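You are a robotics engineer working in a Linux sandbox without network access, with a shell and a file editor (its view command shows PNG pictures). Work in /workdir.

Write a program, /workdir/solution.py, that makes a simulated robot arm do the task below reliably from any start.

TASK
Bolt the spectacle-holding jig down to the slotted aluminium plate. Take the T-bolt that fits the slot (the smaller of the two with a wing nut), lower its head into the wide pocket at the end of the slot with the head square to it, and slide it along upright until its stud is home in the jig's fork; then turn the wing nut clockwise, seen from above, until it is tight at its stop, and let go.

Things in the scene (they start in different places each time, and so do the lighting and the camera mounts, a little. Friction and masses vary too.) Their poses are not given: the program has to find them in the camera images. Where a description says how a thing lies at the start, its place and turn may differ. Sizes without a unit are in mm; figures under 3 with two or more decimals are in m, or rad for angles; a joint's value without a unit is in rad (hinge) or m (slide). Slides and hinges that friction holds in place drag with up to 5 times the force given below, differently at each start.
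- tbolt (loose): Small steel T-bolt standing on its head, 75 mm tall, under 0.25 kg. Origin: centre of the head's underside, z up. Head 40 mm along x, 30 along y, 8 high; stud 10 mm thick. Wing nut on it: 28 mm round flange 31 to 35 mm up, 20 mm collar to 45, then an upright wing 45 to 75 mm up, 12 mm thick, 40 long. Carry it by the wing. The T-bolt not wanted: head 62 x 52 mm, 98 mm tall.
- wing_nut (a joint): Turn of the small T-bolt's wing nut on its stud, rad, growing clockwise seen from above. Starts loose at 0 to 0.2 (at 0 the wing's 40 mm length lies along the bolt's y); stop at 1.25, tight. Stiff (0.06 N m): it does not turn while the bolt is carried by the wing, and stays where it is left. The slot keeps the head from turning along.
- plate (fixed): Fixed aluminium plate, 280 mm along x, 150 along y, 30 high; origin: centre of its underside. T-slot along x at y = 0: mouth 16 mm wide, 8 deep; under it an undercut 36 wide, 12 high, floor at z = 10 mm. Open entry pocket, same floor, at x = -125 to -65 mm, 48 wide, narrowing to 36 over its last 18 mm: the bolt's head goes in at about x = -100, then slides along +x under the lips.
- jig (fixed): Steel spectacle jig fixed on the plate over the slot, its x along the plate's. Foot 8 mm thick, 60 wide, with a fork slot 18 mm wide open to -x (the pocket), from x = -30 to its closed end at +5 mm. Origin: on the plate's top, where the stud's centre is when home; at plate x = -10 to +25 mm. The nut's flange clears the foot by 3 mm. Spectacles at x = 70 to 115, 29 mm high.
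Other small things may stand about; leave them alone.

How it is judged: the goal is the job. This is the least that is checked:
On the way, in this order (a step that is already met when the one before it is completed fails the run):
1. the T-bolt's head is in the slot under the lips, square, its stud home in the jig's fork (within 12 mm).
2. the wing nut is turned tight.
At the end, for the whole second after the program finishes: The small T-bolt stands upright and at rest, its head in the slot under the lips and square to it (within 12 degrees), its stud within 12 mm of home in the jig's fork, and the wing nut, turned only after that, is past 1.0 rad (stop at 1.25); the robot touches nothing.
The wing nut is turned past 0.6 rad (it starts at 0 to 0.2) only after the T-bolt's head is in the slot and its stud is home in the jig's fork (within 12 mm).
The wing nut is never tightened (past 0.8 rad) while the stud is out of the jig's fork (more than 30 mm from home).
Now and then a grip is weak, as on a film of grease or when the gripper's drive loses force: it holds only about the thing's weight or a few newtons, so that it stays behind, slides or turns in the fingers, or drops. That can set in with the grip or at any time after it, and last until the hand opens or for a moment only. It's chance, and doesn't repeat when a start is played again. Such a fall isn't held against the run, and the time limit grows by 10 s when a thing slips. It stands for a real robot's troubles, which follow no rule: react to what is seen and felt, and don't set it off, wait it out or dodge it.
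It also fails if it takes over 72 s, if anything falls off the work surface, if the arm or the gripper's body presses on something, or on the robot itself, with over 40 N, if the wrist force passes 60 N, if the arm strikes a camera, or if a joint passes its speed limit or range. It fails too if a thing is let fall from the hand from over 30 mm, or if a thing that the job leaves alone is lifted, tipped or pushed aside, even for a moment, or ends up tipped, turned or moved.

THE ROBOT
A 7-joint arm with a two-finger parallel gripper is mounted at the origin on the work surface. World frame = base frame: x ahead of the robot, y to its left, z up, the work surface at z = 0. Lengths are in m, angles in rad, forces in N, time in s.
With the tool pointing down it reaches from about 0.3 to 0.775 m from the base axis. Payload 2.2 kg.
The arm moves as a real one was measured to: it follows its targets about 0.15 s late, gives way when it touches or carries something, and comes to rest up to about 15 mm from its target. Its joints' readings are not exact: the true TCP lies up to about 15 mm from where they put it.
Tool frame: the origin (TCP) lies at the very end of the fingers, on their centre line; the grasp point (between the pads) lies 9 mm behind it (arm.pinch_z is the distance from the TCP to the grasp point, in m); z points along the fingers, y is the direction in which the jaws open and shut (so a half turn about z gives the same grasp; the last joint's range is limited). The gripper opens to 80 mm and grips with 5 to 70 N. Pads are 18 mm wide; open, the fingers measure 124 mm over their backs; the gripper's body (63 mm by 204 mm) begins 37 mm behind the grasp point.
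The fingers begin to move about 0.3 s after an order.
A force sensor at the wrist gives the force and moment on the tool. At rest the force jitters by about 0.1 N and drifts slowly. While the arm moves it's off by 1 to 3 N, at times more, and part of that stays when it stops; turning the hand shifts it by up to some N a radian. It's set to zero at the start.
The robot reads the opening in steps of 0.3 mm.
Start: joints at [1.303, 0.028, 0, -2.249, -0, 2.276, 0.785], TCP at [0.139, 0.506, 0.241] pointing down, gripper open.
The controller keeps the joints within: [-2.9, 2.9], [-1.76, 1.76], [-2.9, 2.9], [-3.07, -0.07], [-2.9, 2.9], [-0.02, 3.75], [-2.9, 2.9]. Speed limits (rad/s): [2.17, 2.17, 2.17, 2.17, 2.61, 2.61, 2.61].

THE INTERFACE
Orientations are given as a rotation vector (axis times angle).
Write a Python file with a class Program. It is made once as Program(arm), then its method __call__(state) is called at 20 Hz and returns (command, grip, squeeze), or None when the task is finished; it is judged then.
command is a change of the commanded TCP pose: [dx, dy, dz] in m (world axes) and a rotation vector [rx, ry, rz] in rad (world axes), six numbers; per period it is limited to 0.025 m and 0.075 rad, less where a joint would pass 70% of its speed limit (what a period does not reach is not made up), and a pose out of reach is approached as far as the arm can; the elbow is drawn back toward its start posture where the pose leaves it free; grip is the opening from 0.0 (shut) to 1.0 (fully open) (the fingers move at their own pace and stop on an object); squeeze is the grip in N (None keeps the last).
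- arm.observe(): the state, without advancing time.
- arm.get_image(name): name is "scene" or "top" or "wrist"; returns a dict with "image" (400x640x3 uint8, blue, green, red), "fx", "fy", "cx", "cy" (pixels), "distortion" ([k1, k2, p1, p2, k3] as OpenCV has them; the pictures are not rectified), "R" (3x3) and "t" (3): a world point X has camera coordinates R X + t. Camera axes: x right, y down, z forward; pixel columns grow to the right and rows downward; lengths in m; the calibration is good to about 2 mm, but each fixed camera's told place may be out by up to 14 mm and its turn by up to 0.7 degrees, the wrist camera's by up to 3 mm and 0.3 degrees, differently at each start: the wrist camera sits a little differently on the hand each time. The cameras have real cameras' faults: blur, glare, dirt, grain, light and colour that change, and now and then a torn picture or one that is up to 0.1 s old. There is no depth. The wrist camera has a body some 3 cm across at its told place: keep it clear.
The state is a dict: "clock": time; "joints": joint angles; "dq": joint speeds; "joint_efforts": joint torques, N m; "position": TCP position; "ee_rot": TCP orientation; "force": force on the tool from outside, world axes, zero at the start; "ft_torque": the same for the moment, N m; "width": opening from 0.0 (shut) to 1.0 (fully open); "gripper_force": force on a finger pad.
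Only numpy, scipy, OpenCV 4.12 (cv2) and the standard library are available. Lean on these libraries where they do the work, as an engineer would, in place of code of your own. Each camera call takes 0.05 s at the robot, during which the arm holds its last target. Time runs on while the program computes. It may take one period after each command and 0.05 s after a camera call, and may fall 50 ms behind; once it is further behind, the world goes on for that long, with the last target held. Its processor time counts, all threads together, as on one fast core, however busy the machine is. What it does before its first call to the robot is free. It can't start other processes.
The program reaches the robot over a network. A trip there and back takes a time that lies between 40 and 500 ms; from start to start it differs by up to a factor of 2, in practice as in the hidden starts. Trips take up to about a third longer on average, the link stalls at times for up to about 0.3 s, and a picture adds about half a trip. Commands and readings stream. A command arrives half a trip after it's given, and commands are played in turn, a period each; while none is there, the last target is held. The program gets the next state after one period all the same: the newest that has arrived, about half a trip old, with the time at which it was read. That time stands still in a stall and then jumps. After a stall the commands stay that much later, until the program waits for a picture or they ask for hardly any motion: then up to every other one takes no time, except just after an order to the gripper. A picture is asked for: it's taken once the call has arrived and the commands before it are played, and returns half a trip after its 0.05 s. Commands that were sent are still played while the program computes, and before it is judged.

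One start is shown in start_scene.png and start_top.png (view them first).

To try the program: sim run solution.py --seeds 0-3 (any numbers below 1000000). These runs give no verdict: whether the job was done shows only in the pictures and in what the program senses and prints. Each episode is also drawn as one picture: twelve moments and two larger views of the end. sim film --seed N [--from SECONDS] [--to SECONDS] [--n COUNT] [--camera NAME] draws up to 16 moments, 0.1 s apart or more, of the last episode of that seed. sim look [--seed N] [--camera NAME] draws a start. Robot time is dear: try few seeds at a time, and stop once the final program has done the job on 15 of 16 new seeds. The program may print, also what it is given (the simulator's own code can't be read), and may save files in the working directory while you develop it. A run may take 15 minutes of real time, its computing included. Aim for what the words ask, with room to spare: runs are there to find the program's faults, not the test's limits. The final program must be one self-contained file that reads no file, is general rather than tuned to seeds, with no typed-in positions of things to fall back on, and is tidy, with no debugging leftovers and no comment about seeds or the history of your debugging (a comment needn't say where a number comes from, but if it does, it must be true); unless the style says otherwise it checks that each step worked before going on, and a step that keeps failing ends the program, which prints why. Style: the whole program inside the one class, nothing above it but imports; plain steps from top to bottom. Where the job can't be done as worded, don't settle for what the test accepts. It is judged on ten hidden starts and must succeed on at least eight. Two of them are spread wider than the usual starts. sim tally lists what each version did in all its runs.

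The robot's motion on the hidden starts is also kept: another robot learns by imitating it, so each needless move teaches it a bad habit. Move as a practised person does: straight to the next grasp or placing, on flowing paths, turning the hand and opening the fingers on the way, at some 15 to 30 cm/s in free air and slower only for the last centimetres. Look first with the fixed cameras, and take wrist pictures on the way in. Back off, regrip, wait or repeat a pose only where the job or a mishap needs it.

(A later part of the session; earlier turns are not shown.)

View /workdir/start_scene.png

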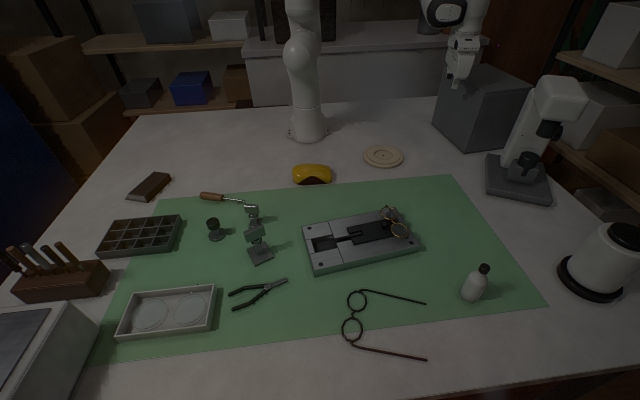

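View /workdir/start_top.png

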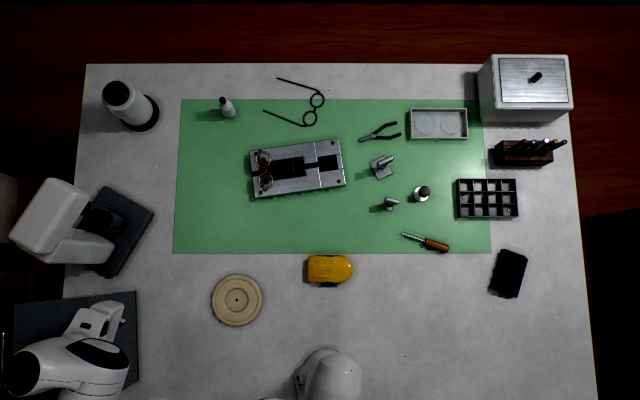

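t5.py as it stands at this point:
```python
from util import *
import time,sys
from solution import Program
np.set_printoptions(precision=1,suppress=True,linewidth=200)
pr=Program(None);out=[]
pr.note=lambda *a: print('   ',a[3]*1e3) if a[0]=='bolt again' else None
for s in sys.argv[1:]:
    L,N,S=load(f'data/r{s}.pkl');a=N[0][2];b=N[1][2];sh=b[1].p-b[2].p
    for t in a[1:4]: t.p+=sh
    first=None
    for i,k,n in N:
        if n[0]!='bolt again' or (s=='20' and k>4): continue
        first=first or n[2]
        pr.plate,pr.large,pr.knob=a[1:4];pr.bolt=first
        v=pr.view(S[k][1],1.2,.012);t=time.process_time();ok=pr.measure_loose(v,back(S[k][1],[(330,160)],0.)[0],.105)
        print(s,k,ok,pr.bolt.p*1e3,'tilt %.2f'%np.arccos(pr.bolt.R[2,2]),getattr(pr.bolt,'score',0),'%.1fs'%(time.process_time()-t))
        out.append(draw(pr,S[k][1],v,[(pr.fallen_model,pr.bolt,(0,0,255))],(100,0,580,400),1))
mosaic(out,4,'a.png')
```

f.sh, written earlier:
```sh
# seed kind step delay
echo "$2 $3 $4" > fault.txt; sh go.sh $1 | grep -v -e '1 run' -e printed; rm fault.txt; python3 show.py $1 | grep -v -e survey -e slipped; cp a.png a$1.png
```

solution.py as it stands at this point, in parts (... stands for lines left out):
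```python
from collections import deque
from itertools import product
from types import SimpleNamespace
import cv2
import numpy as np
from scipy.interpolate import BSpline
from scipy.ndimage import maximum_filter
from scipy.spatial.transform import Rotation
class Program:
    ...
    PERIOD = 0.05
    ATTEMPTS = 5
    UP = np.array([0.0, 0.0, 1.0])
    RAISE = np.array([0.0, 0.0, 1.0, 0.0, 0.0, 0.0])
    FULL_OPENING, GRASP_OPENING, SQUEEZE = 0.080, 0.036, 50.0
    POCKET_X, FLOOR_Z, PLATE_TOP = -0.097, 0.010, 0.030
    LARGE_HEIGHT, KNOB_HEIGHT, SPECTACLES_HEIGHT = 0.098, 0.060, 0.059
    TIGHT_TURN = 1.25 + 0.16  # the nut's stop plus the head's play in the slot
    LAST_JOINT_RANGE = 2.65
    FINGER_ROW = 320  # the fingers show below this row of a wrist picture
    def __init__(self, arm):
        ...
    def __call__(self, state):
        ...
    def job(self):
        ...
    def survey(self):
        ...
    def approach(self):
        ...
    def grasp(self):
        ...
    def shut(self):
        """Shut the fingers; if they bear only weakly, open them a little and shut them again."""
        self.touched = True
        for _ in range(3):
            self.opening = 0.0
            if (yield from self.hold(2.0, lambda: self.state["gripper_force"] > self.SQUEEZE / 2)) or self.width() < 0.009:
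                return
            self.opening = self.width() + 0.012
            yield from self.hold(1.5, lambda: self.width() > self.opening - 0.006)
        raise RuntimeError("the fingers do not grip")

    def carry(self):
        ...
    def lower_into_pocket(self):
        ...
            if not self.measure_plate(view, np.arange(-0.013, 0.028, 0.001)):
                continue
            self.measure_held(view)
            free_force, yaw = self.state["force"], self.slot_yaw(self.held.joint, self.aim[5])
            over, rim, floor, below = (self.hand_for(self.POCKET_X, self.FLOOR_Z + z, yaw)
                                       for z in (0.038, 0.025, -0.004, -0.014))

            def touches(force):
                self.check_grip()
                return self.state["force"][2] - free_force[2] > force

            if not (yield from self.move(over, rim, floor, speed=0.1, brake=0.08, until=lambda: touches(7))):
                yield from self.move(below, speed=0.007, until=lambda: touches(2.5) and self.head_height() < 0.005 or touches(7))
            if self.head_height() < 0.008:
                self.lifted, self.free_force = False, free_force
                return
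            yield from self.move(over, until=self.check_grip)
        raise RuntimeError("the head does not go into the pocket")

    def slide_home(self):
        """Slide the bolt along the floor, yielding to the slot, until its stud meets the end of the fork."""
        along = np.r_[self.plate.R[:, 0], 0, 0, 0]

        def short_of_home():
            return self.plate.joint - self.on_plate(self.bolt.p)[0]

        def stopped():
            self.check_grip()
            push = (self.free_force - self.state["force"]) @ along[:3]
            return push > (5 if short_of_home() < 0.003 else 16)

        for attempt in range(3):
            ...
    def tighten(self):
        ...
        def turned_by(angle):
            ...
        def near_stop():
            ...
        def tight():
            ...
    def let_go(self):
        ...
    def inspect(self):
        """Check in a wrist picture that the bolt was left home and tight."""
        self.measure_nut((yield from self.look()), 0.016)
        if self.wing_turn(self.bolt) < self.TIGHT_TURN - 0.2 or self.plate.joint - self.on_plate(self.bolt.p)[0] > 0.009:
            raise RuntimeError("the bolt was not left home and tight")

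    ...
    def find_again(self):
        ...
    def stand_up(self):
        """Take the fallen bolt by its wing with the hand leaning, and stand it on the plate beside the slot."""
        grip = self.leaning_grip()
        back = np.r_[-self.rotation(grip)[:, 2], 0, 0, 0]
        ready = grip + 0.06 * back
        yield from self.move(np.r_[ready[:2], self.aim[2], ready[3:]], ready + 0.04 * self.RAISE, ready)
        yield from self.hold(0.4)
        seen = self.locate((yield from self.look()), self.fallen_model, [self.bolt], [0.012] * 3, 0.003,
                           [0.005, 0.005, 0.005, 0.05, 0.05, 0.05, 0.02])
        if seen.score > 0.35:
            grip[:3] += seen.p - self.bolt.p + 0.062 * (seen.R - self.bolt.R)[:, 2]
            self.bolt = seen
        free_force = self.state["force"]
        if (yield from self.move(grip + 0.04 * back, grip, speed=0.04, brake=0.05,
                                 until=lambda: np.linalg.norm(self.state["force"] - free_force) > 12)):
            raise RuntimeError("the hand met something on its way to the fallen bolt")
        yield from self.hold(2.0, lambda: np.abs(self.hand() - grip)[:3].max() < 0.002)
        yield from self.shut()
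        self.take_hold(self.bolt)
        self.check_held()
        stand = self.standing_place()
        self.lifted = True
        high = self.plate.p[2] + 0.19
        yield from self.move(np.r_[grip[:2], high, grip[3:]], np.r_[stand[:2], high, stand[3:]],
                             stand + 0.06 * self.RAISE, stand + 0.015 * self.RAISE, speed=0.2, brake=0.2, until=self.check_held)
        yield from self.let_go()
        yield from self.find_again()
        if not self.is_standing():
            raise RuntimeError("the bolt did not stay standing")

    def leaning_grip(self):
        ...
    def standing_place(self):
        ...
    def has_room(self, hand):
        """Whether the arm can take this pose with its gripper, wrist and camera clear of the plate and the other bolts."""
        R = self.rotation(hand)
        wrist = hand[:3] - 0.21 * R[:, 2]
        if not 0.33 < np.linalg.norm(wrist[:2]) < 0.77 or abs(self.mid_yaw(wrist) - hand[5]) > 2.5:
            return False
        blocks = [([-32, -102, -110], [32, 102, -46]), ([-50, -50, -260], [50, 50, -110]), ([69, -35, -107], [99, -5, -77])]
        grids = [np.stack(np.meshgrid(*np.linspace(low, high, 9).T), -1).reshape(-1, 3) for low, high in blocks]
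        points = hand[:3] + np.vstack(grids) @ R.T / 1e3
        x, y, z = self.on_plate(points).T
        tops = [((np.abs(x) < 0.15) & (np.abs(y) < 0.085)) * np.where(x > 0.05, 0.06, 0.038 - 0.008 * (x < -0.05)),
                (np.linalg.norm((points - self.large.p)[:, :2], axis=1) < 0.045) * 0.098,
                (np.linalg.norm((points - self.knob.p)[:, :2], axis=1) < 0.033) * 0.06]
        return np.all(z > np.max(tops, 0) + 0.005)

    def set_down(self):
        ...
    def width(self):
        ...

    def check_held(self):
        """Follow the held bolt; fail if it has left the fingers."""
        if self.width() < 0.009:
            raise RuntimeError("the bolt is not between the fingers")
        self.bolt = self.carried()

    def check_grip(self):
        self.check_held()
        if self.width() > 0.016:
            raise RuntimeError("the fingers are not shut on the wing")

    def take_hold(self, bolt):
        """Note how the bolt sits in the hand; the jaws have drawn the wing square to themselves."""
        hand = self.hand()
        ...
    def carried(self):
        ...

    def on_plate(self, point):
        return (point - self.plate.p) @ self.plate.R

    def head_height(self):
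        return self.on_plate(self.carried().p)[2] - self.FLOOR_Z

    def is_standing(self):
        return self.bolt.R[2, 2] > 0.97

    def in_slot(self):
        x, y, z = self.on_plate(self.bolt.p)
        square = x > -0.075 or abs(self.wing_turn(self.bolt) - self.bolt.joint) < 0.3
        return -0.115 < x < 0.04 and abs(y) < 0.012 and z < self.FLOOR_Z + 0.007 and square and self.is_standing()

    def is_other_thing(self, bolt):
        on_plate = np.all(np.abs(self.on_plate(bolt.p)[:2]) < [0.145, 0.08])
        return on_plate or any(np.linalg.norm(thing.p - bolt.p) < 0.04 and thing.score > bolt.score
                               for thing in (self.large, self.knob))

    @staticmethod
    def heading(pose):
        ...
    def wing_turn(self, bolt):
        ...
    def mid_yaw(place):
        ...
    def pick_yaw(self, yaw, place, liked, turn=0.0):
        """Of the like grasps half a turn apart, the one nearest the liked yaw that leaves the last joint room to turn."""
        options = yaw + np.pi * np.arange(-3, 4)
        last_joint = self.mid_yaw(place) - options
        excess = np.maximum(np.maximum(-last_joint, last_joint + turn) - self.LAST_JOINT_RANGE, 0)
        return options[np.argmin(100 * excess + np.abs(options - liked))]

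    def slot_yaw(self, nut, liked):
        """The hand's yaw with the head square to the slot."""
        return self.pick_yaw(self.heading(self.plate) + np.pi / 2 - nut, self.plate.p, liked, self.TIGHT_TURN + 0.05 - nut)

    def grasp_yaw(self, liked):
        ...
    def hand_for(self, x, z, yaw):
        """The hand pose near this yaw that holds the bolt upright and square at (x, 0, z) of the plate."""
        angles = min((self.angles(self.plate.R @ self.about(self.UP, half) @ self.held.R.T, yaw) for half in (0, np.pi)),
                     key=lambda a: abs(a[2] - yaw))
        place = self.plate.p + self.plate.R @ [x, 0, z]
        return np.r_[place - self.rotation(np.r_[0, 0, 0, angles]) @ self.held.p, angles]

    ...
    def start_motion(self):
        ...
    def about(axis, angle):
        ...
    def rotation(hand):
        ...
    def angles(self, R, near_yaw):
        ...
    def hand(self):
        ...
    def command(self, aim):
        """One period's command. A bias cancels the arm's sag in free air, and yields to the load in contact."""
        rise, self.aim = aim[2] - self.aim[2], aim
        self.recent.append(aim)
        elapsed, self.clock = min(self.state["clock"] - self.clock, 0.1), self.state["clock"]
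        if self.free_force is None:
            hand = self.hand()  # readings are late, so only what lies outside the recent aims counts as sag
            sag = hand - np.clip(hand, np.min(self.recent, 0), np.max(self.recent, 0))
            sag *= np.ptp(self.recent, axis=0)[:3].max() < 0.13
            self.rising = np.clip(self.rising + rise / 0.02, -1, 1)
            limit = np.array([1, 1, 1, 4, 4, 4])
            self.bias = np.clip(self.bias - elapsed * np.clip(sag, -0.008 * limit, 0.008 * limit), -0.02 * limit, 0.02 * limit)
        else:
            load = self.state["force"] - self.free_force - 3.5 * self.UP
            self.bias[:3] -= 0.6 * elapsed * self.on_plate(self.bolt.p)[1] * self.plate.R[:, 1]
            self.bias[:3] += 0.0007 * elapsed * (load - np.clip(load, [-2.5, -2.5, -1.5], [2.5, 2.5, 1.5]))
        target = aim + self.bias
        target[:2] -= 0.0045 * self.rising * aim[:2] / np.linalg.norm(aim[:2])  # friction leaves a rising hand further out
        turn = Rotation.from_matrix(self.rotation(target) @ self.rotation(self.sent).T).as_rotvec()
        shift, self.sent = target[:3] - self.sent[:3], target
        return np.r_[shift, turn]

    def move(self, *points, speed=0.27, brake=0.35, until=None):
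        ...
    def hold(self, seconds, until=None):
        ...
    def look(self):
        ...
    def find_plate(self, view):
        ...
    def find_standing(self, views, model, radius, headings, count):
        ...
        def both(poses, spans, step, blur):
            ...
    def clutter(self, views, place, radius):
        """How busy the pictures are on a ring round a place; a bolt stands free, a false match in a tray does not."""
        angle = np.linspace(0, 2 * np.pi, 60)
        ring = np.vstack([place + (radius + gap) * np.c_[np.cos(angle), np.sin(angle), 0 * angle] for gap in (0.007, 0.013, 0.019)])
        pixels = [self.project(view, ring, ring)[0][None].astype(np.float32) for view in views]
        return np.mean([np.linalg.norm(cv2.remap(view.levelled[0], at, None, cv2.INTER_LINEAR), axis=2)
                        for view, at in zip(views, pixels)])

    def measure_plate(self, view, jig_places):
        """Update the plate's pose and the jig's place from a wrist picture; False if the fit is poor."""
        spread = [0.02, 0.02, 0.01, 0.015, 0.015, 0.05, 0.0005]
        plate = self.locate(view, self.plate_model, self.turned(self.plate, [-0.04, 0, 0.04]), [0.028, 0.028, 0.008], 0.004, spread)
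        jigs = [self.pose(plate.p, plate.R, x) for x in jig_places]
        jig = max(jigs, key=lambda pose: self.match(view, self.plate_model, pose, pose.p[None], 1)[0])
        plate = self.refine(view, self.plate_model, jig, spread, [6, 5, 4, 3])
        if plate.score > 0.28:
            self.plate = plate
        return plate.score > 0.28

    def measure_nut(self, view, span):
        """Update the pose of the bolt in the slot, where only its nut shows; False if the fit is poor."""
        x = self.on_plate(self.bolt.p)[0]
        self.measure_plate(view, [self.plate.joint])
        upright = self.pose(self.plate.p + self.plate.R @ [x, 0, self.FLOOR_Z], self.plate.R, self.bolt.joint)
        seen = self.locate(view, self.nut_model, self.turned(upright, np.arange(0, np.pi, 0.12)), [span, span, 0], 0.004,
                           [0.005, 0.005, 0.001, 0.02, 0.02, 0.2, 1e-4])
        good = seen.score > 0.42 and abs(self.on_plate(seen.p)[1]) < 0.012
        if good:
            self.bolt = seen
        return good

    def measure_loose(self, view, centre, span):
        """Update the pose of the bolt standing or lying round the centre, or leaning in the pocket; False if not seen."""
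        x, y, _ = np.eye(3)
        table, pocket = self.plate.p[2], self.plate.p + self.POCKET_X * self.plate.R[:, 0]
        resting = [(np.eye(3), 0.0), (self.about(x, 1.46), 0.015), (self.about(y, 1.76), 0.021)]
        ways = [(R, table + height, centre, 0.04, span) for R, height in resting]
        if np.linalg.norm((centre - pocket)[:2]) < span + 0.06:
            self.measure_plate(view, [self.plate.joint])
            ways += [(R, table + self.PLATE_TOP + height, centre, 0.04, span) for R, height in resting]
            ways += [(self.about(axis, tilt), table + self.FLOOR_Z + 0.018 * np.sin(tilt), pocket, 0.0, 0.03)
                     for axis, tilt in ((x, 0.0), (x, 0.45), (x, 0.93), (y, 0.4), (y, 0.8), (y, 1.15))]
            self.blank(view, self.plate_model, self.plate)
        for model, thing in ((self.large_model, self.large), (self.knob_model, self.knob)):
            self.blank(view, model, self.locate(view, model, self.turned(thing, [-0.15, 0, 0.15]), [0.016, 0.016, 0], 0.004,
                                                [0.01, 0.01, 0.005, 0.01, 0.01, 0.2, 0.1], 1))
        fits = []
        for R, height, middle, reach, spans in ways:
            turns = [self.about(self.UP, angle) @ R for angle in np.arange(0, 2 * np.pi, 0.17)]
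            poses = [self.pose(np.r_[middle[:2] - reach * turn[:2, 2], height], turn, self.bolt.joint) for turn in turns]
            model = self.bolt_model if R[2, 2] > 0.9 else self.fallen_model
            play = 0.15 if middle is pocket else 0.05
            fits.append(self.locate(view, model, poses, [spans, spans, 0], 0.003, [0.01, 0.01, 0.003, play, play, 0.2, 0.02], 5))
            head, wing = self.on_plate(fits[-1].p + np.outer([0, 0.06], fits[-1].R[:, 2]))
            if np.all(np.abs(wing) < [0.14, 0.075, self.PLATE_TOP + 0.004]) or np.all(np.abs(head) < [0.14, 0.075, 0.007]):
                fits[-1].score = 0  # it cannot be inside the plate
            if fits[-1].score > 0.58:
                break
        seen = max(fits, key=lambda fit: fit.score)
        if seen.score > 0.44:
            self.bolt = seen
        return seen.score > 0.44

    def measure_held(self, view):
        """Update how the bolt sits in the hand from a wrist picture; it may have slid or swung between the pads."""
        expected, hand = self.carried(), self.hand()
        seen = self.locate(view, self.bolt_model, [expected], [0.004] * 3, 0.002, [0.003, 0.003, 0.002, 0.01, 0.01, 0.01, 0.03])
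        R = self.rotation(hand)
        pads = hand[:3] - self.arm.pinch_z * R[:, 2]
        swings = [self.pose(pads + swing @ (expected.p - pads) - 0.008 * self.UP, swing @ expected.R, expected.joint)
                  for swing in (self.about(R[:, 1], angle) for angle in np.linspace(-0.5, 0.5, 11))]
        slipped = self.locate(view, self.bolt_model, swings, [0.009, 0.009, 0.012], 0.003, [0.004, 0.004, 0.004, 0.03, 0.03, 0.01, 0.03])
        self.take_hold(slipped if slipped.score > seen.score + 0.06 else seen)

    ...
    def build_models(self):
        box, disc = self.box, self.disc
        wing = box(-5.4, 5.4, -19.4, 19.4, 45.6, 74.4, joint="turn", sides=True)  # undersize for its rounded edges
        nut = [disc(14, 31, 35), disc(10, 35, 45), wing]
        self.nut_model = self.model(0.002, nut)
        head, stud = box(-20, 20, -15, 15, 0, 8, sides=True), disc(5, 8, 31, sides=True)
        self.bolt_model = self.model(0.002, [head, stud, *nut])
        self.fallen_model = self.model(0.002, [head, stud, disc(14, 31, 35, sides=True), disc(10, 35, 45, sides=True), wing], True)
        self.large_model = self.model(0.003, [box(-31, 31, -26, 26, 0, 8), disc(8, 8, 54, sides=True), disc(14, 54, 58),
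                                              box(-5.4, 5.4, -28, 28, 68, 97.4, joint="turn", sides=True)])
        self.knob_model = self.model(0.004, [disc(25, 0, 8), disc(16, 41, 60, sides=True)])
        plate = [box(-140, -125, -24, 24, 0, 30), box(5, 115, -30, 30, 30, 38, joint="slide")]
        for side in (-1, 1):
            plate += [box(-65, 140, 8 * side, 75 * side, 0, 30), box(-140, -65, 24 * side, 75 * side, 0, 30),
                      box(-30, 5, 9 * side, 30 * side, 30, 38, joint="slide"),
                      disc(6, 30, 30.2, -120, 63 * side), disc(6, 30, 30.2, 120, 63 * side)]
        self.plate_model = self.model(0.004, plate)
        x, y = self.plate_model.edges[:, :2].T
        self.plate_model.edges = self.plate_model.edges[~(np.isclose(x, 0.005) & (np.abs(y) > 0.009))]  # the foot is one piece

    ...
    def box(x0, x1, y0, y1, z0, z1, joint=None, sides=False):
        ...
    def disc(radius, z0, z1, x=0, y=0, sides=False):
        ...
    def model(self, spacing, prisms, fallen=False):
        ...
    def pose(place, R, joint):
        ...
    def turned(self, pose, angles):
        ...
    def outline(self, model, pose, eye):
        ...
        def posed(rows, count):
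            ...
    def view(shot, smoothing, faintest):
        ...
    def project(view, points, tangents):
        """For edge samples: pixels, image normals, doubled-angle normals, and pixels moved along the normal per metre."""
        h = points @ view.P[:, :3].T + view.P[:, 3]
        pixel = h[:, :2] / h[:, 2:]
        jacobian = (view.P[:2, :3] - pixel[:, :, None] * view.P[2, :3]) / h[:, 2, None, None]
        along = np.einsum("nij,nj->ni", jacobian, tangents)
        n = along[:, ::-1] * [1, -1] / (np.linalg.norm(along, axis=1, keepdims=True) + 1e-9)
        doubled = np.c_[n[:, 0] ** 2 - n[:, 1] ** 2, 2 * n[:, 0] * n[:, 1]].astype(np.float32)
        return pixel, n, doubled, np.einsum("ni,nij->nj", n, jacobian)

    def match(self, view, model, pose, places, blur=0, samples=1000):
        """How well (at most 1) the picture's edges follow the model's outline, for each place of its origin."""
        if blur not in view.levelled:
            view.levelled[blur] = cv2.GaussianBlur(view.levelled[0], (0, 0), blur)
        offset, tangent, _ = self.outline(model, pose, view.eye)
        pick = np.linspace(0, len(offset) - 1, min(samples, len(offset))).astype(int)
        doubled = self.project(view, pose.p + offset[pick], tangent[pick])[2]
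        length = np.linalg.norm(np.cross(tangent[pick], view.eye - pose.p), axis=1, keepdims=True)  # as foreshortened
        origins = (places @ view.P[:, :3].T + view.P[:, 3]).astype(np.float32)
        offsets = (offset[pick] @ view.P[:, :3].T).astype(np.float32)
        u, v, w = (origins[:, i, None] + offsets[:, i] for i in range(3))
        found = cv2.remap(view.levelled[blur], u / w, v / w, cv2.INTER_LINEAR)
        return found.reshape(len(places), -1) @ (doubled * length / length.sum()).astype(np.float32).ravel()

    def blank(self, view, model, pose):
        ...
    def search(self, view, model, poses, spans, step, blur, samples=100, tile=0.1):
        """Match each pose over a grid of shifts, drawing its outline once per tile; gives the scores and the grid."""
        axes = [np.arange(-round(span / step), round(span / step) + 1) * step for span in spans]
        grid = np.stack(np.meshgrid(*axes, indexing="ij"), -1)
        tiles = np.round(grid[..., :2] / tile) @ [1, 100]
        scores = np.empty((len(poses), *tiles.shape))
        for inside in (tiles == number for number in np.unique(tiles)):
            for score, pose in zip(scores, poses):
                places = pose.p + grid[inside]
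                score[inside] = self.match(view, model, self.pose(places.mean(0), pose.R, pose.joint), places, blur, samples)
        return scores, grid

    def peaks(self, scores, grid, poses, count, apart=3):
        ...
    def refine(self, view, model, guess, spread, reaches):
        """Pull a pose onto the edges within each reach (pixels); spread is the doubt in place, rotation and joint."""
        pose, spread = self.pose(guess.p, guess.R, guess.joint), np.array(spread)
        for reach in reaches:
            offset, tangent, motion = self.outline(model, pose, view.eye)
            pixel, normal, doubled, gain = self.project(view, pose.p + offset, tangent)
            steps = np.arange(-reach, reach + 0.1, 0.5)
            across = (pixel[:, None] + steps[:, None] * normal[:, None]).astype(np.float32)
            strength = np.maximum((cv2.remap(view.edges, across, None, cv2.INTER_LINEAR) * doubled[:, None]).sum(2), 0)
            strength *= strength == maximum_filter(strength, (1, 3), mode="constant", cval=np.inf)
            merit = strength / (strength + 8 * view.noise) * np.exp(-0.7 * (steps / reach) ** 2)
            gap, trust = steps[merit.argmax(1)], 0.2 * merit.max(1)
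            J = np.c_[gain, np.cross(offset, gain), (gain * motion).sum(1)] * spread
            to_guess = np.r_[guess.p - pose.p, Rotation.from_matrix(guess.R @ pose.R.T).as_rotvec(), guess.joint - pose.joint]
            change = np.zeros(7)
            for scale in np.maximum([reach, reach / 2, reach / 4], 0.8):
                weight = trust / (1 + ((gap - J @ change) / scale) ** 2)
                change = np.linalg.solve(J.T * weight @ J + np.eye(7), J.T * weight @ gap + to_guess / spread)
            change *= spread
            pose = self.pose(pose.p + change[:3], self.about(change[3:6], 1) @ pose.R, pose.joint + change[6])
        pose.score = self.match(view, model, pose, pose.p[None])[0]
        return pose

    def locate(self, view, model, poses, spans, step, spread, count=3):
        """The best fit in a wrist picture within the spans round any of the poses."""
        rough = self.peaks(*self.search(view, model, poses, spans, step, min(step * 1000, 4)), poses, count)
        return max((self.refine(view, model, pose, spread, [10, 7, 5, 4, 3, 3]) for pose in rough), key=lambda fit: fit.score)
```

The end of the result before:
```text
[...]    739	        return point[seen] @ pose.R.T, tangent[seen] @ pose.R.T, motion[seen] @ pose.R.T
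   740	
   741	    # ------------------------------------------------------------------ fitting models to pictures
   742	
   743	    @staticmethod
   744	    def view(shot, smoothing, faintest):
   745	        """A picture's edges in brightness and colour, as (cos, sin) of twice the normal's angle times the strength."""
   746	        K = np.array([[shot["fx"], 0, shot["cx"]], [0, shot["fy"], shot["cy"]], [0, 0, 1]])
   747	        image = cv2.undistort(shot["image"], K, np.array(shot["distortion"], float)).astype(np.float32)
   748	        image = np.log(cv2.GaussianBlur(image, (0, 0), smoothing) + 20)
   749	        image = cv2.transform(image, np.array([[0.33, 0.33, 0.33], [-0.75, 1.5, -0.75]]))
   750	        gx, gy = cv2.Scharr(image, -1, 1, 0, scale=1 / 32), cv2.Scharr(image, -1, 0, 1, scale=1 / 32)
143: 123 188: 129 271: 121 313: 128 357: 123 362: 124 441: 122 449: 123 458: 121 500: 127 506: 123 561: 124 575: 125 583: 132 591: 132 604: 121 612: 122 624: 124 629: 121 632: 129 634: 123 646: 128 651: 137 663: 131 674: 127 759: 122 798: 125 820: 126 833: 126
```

```bash
cd /workdir; python3 - <<'E'
import re
s=open('solution.py').read()
def rep(a,b):
    global s
    assert a in s,a
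    s=s.replace(a,b)
n=r"([\w.\-]+)"
s,c=re.subn(rf"\[{n}, \1, {n}, {n}, \3, {n}, {n}\]",r"(\1, \2, \3, \4, \5)",s);print(c)
rep('''"""Pull a pose onto the edges within each reach (pixels); spread is the doubt in place, rotation and joint."""''',
'''"""Pull a pose onto the edges within each reach (pixels) in turn.

        The spread is the doubt in the guess: (sideways, height, tilt, turn, joint).
        """''')
rep("guess.joint), np.array(spread)","guess.joint), np.repeat(spread, [2, 1, 2, 1, 1])")
rep('''            if (yield from self.hold(2.0, lambda: self.state["gripper_force"] > self.SQUEEZE / 2)) or self.width() < 0.009:
''','''            firm = yield from self.hold(2.0, lambda: self.state["gripper_force"] > self.SQUEEZE / 2)
            if firm or self.width() < 0.009:
''')
rep('''            def touches(force):
                self.check_grip()
                return self.state["force"][2] - free_force[2] > force

            if not (yield from self.move(over, rim, floor, speed=0.1, brake=0.08, until=lambda: touches(7))):
                yield from self.move(below, speed=0.007, until=lambda: touches(2.5) and self.head_height() < 0.005 or touches(7))
''','''            def landed(light):
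                self.check_grip()
                return self.state["force"][2] - free_force[2] > (2.5 if light and self.head_height() < 0.005 else 7)

            if not (yield from self.move(over, rim, floor, speed=0.1, brake=0.08, until=lambda: landed(False))):
                yield from self.move(below, speed=0.007, until=lambda: landed(True))
''')
rep('''        def short_of_home():
            return self.plate.joint - self.on_plate(self.bolt.p)[0]

''','')
s=s.replace(" short_of_home()"," self.short_of_home()")
rep("self.plate.joint - self.on_plate(self.bolt.p)[0] > 0.009","self.short_of_home() > 0.009")
rep("    def is_standing(self):","    def short_of_home(self):\n        return self.plate.joint - self.on_plate(self.bolt.p)[0]\n\n    def is_standing(self):")
rep('''        yield from self.move(np.r_[grip[:2], high, grip[3:]], np.r_[stand[:2], high, stand[3:]],
                             stand + 0.06 * self.RAISE, stand + 0.015 * self.RAISE, speed=0.2, brake=0.2, until=self.check_held)
''','''        route = [np.r_[grip[:2], high, grip[3:]], np.r_[stand[:2], high, stand[3:]],
                 stand + 0.06 * self.RAISE, stand + 0.015 * self.RAISE]
        yield from self.move(*route, speed=0.2, brake=0.2, until=self.check_held)
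''')
rep("Whether the arm can take this pose with its gripper, wrist and camera clear of the plate and the other bolts.","Whether the arm can take this pose and keep clear of the plate and the other bolts.")
rep('''        blocks = [([-32, -102, -110], [32, 102, -46]), ([-50, -50, -260], [50, 50, -110]), ([69, -35, -107], [99, -5, -77])]
''','''        blocks = [([-32, -102, -110], [32, 102, -46]),  # the gripper's body, mm in the tool frame
                  ([-50, -50, -260], [50, 50, -110]),  # the wrist
                  ([69, -35, -107], [99, -5, -77])]  # the camera
''')
rep('''        tops = [((np.abs(x) < 0.15) & (np.abs(y) < 0.085)) * np.where(x > 0.05, 0.06, 0.038 - 0.008 * (x < -0.05)),
''','''        plate_top = np.select([x > 0.05, x > -0.05], [self.SPECTACLES_HEIGHT, self.PLATE_TOP + 0.008], self.PLATE_TOP)
        tops = [((np.abs(x) < 0.15) & (np.abs(y) < 0.085)) * plate_top,
''')
rep("< 0.045) * 0.098","< 0.045) * self.LARGE_HEIGHT");rep("< 0.033) * 0.06]","< 0.033) * self.KNOB_HEIGHT]")
rep("Of the like grasps half a turn apart, the one nearest the liked yaw that leaves the last joint room to turn.","Of the yaws half a turn apart, the one nearest the liked one that leaves the last joint room to turn.")
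rep('''        return self.pick_yaw(self.heading(self.plate) + np.pi / 2 - nut, self.plate.p, liked, self.TIGHT_TURN + 0.05 - nut)''','''        yaw = self.heading(self.plate) + np.pi / 2 - nut
        return self.pick_yaw(yaw, self.plate.p, liked, self.TIGHT_TURN + 0.05 - nut)''')
rep('''        angles = min((self.angles(self.plate.R @ self.about(self.UP, half) @ self.held.R.T, yaw) for half in (0, np.pi)),
                     key=lambda a: abs(a[2] - yaw))
''','''        both = [self.angles(self.plate.R @ self.about(self.UP, half) @ self.held.R.T, yaw) for half in (0, np.pi)]
        angles = min(both, key=lambda option: abs(option[2] - yaw))
''')
rep('''            limit = np.array([1, 1, 1, 4, 4, 4])
            self.bias = np.clip(self.bias - elapsed * np.clip(sag, -0.008 * limit, 0.008 * limit), -0.02 * limit, 0.02 * limit)
''','''            limit = np.repeat([0.02, 0.08], 3)
            self.bias = np.clip(self.bias - elapsed * np.clip(sag, -0.4 * limit, 0.4 * limit), -limit, limit)
''')
rep('''        target[:2] -= 0.0045 * self.rising * aim[:2] / np.linalg.norm(aim[:2])  # friction leaves a rising hand further out
''','''        outward = aim[:2] / np.linalg.norm(aim[:2])
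        target[:2] -= 0.0045 * self.rising * outward  # a rising hand drifts outward, a sinking one inward
''')
rep('''            near.score = np.mean([self.refine(view, model, near, (0.004, 1e-4, 1e-3, 0.2, 0.03), [2, 1.5]).score
                                  for view in views])''','''            fits = [self.refine(view, model, near, (0.004, 1e-4, 1e-3, 0.2, 0.03), [2, 1.5]) for view in views]
            near.score = np.mean([fit.score for fit in fits])''')
rep('''        ring = np.vstack([place + (radius + gap) * np.c_[np.cos(angle), np.sin(angle), 0 * angle] for gap in (0.007, 0.013, 0.019)])''','''        circle = np.c_[np.cos(angle), np.sin(angle), 0 * angle]
        ring = np.vstack([place + (radius + gap) * circle for gap in (0.007, 0.013, 0.019)])''')
rep('''        plate = self.locate(view, self.plate_model, self.turned(self.plate, [-0.04, 0, 0.04]), [0.028''','''        turns = self.turned(self.plate, [-0.04, 0, 0.04])
        plate = self.locate(view, self.plate_model, turns, [0.028''')
rep('''        seen = self.locate(view, self.nut_model, self.turned(upright, np.arange(0, np.pi, 0.12)), [span, span, 0], 0.004,
                           (0''','''        turns = self.turned(upright, np.arange(0, np.pi, 0.12))
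        seen = self.locate(view, self.nut_model, turns, [span, span, 0], 0.004, (0''')
i=s.index("    def measure_loose");j=s.index("    def measure_held")
s=s[:i]+'''    def measure_loose(self, view, centre, span):
        """Update the pose of the bolt standing or lying near the centre, or leaning in the pocket; False if unseen."""
        x, y, _ = np.eye(3)
        table, pocket = self.plate.p[2], self.plate.p + self.POCKET_X * self.plate.R[:, 0]
        resting = [(np.eye(3), 0.0), (self.about(x, 1.46), 0.015), (self.about(y, 1.76), 0.021)]
        ways = [(R, table + height, False) for R, height in resting]
        if np.linalg.norm((centre - pocket)[:2]) < span + 0.06:
            self.measure_plate(view, [self.plate.joint])
            ways += [(R, table + self.PLATE_TOP + height, False) for R, height in resting]
            ways += [(self.about(axis, tilt), table + self.FLOOR_Z + 0.018 * np.sin(tilt), True)
                     for axis, tilt in ((x, 0.0), (x, 0.45), (x, 0.93), (y, 0.4), (y, 0.8), (y, 1.15))]
            self.blank(view, self.plate_model, self.plate)
        for model, thing in ((self.large_model, self.large), (self.knob_model, self.knob)):
            turns = self.turned(thing, [-0.15, 0, 0.15])
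            seen = self.locate(view, model, turns, [0.016, 0.016, 0], 0.004, (0.01, 0.005, 0.01, 0.2, 0.1), 1)
            self.blank(view, model, seen)
        fits = []
        for R, height, in_pocket in ways:
            turns = [self.about(self.UP, angle) @ R for angle in np.arange(0, 2 * np.pi, 0.17)]
            heads = [pocket if in_pocket else centre - 0.04 * turn[:, 2] for turn in turns]
            poses = [self.pose(np.r_[head[:2], height], turn, self.bolt.joint) for head, turn in zip(heads, turns)]
            model = self.bolt_model if R[2, 2] > 0.9 else self.fallen_model
            reach, tilt = (0.03, 0.15) if in_pocket else (span, 0.05)
            fit = self.locate(view, model, poses, [reach, reach, 0], 0.003, (0.01, 0.003, tilt, 0.2, 0.02), 5)
            if self.inside_plate(fit):
                fit.score = 0
            fits.append(fit)
            if fit.score > 0.58:
                break
        seen = max(fits, key=lambda fit: fit.score)
        if seen.score > 0.44:
            self.bolt = seen
        return seen.score > 0.44

'''+s[j:]
rep("    def is_other_thing(",'''    def inside_plate(self, bolt):
        """Whether a fitted pose has the head under the slot's floor or the wing under the plate's top."""
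        head_and_wing = np.abs(self.on_plate(bolt.p + np.outer([0, 0.06], bolt.R[:, 2])))
        solid = [[0.14, 0.075, self.FLOOR_Z - 0.003], [0.14, 0.075, self.PLATE_TOP + 0.004]]
        return np.all(head_and_wing < solid, axis=1).any()

    def is_other_thing(''')
rep("        slipped = self.locate(view, self.bolt_model, swings, [0.009, 0.009, 0.012], 0.003, (","        slipped = self.locate(view, self.bolt_model, swings, [0.009, 0.009, 0.012], 0.003,\n                              (")
rep('''        self.fallen_model = self.model(0.002, [head, stud, disc(14, 31, 35, sides=True), disc(10, 35, 45, sides=True), wing], True)''','''        flange, collar = disc(14, 31, 35, sides=True), disc(10, 35, 45, sides=True)
        self.fallen_model = self.model(0.002, [head, stud, flange, collar, wing], fallen=True)''')
rep('''        self.plate_model.edges = self.plate_model.edges[~(np.isclose(x, 0.005) & (np.abs(y) > 0.009))]  # the foot is one piece''','''        seam = np.isclose(x, 0.005) & (np.abs(y) > 0.009)  # across the jig's foot; it would match the fork's tips
        self.plate_model.edges = self.plate_model.edges[~seam]''')
rep("For edge samples: pixels, image normals, doubled-angle normals, and pixels moved along the normal per metre.","For edge samples: pixels, image normals, doubled-angle normals, pixels moved along the normal per m.")
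rep('''        length = np.linalg.norm(np.cross(tangent[pick], view.eye - pose.p), axis=1, keepdims=True)  # as foreshortened''','''        length = np.linalg.norm(np.cross(tangent[pick], view.eye - pose.p), axis=1, keepdims=True)  # as foreshortened''')
rep('''                score[inside] = self.match(view, model, self.pose(places.mean(0), pose.R, pose.joint), places, blur, samples)''','''                middle = self.pose(places.mean(0), pose.R, pose.joint)
                score[inside] = self.match(view, model, middle, places, blur, samples)''')
rep('''            to_guess = np.r_[guess.p - pose.p, Rotation.from_matrix(guess.R @ pose.R.T).as_rotvec(), guess.joint - pose.joint]''','''            turn_back = Rotation.from_matrix(guess.R @ pose.R.T).as_rotvec()
            to_guess = np.r_[guess.p - pose.p, turn_back, guess.joint - pose.joint]''')
rep('''        return max((self.refine(view, model, pose, spread, [10, 7, 5, 4, 3, 3]) for pose in rough), key=lambda fit: fit.score)''','''        fits = [self.refine(view, model, pose, spread, [10, 7, 5, 4, 3, 3]) for pose in rough]
        return max(fits, key=lambda fit: fit.score)''')
rep('''        return np.r_[shift, turn]''','''        return np.r_[shift, turn]''')
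rep("    def check_grip(self):\n",'    def check_grip(self):\n        """Also fail if the wing has forced the fingers apart."""\n')
open('solution.py','w').write(s.rstrip()+"\n")
E
awk 'length>120{print NR": "$0}' solution.py; grep -n "0.005, 0.005, 0.005\|note" solution.py; tail -5 solution.py
sed -i 's/pr.note=.*//' t5.py; python3 t5.py 20 23 | head -12
sim run solution.py --seeds 100-107
```

```text
10
    def locate(self, view, model, poses, spans, step, spread, count=3):
        """The best fit in a wrist picture within the spans round any of the poses."""
        rough = self.peaks(*self.search(view, model, poses, spans, step, min(step * 1000, 4)), poses, count)
        fits = [self.refine(view, model, pose, spread, [10, 7, 5, 4, 3, 3]) for pose in rough]
        return max(fits, key=lambda fit: fit.score)
20 3 True [ 612.2 -301.9   18.5] tilt 1.46 0.5905612 0.8s
20 4 True [ 610.7 -300.8   18.3] tilt 1.47 0.60086495 0.8s
23 3 False [ 584.1 -173.7  120.4] tilt 0.03 0 1.3s
23 4 True [ 593.5 -243.2   26.6] tilt 1.72 0.55380374 1.1s
23 5 True [ 592.9 -242.9   25. ] tilt 1.72 0.61071974 1.2s
23 6 True [ 592.8 -243.3   25.2] tilt 1.70 0.59827906 1.2s
seed 100: ran (23.38 s, 1.21 s of it while the program computed)
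  peaks (forces smoothed over 0.04 s; joint_speed as a share of its limit): {'wrist_N': 15.54, 'joint_speed': 0.52}
  printed:
    Done: the T-bolt is home and tight.
seed 101: ran (25.34 s, 1.3 s of it while the program computed)
  peaks (forces smoothed over 0.04 s; joint_speed as a share of its limit): {'wrist_N': 22.32, 'joint_speed': 0.46}
  printed:
    Done: the T-bolt is home and tight.
seed 102: ran (22.08 s, 1.21 s of it while the program computed)
  peaks (forces smoothed over 0.04 s; joint_speed as a share of its limit): {'wrist_N': 15.04, 'joint_speed': 0.37}
  printed:
    Done: the T-bolt is home and tight.
seed 103: ran (23.6 s, 1.22 s of it while the program computed)
  peaks (forces smoothed over 0.04 s; joint_speed as a share of its limit): {'wrist_N': 15.05, 'joint_speed': 0.48}
  printed:
    Done: the T-bolt is home and tight.
seed 104: ran (22.79 s, 1.37 s of it while the program computed)
  peaks (forces smoothed over 0.04 s; joint_speed as a share of its limit): {'wrist_N': 15.12, 'joint_speed': 0.35}
  printed:
    Done: the T-bolt is home and tight.
seed 105: ran (22.29 s, 1.07 s of it while the program computed)
  peaks (forces smoothed over 0.04 s; joint_speed as a share of its limit): {'wrist_N': 14.59, 'joint_speed': 0.35}
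  printed:
    Done: the T-bolt is home and tight.
seed 106: ran (22.54 s, 1.43 s of it while the program computed)
  peaks (forces smoothed over 0.04 s; joint_speed as a share of its limit): {'wrist_N': 19.03, 'joint_speed': 0.35}
  printed:
    Done: the T-bolt is home and tight.
seed 107: ran (20.74 s, 1.14 s of it while the program computed)
  peaks (forces smoothed over 0.04 s; joint_speed as a share of its limit): {'wrist_N': 17.08, 'joint_speed': 0.47}
  printed:
    Done: the T-bolt is home and tight.
seed 100 drawn, picture: /workdir/pics/film_59_100.png
seed 101 drawn, picture: /workdir/pics/film_59_101.png
seed 102 drawn, picture: /workdir/pics/film_59_102.png
seed 103 drawn, picture: /workdir/pics/film_59_103.png
seed 104 drawn, picture: /workdir/pics/film_59_104.png
seed 105 drawn, picture: /workdir/pics/film_59_105.png
seed 106 drawn, picture: /workdir/pics/film_59_106.png
seed 107 drawn, picture: /workdir/pics/film_59_107.png
8 run
```

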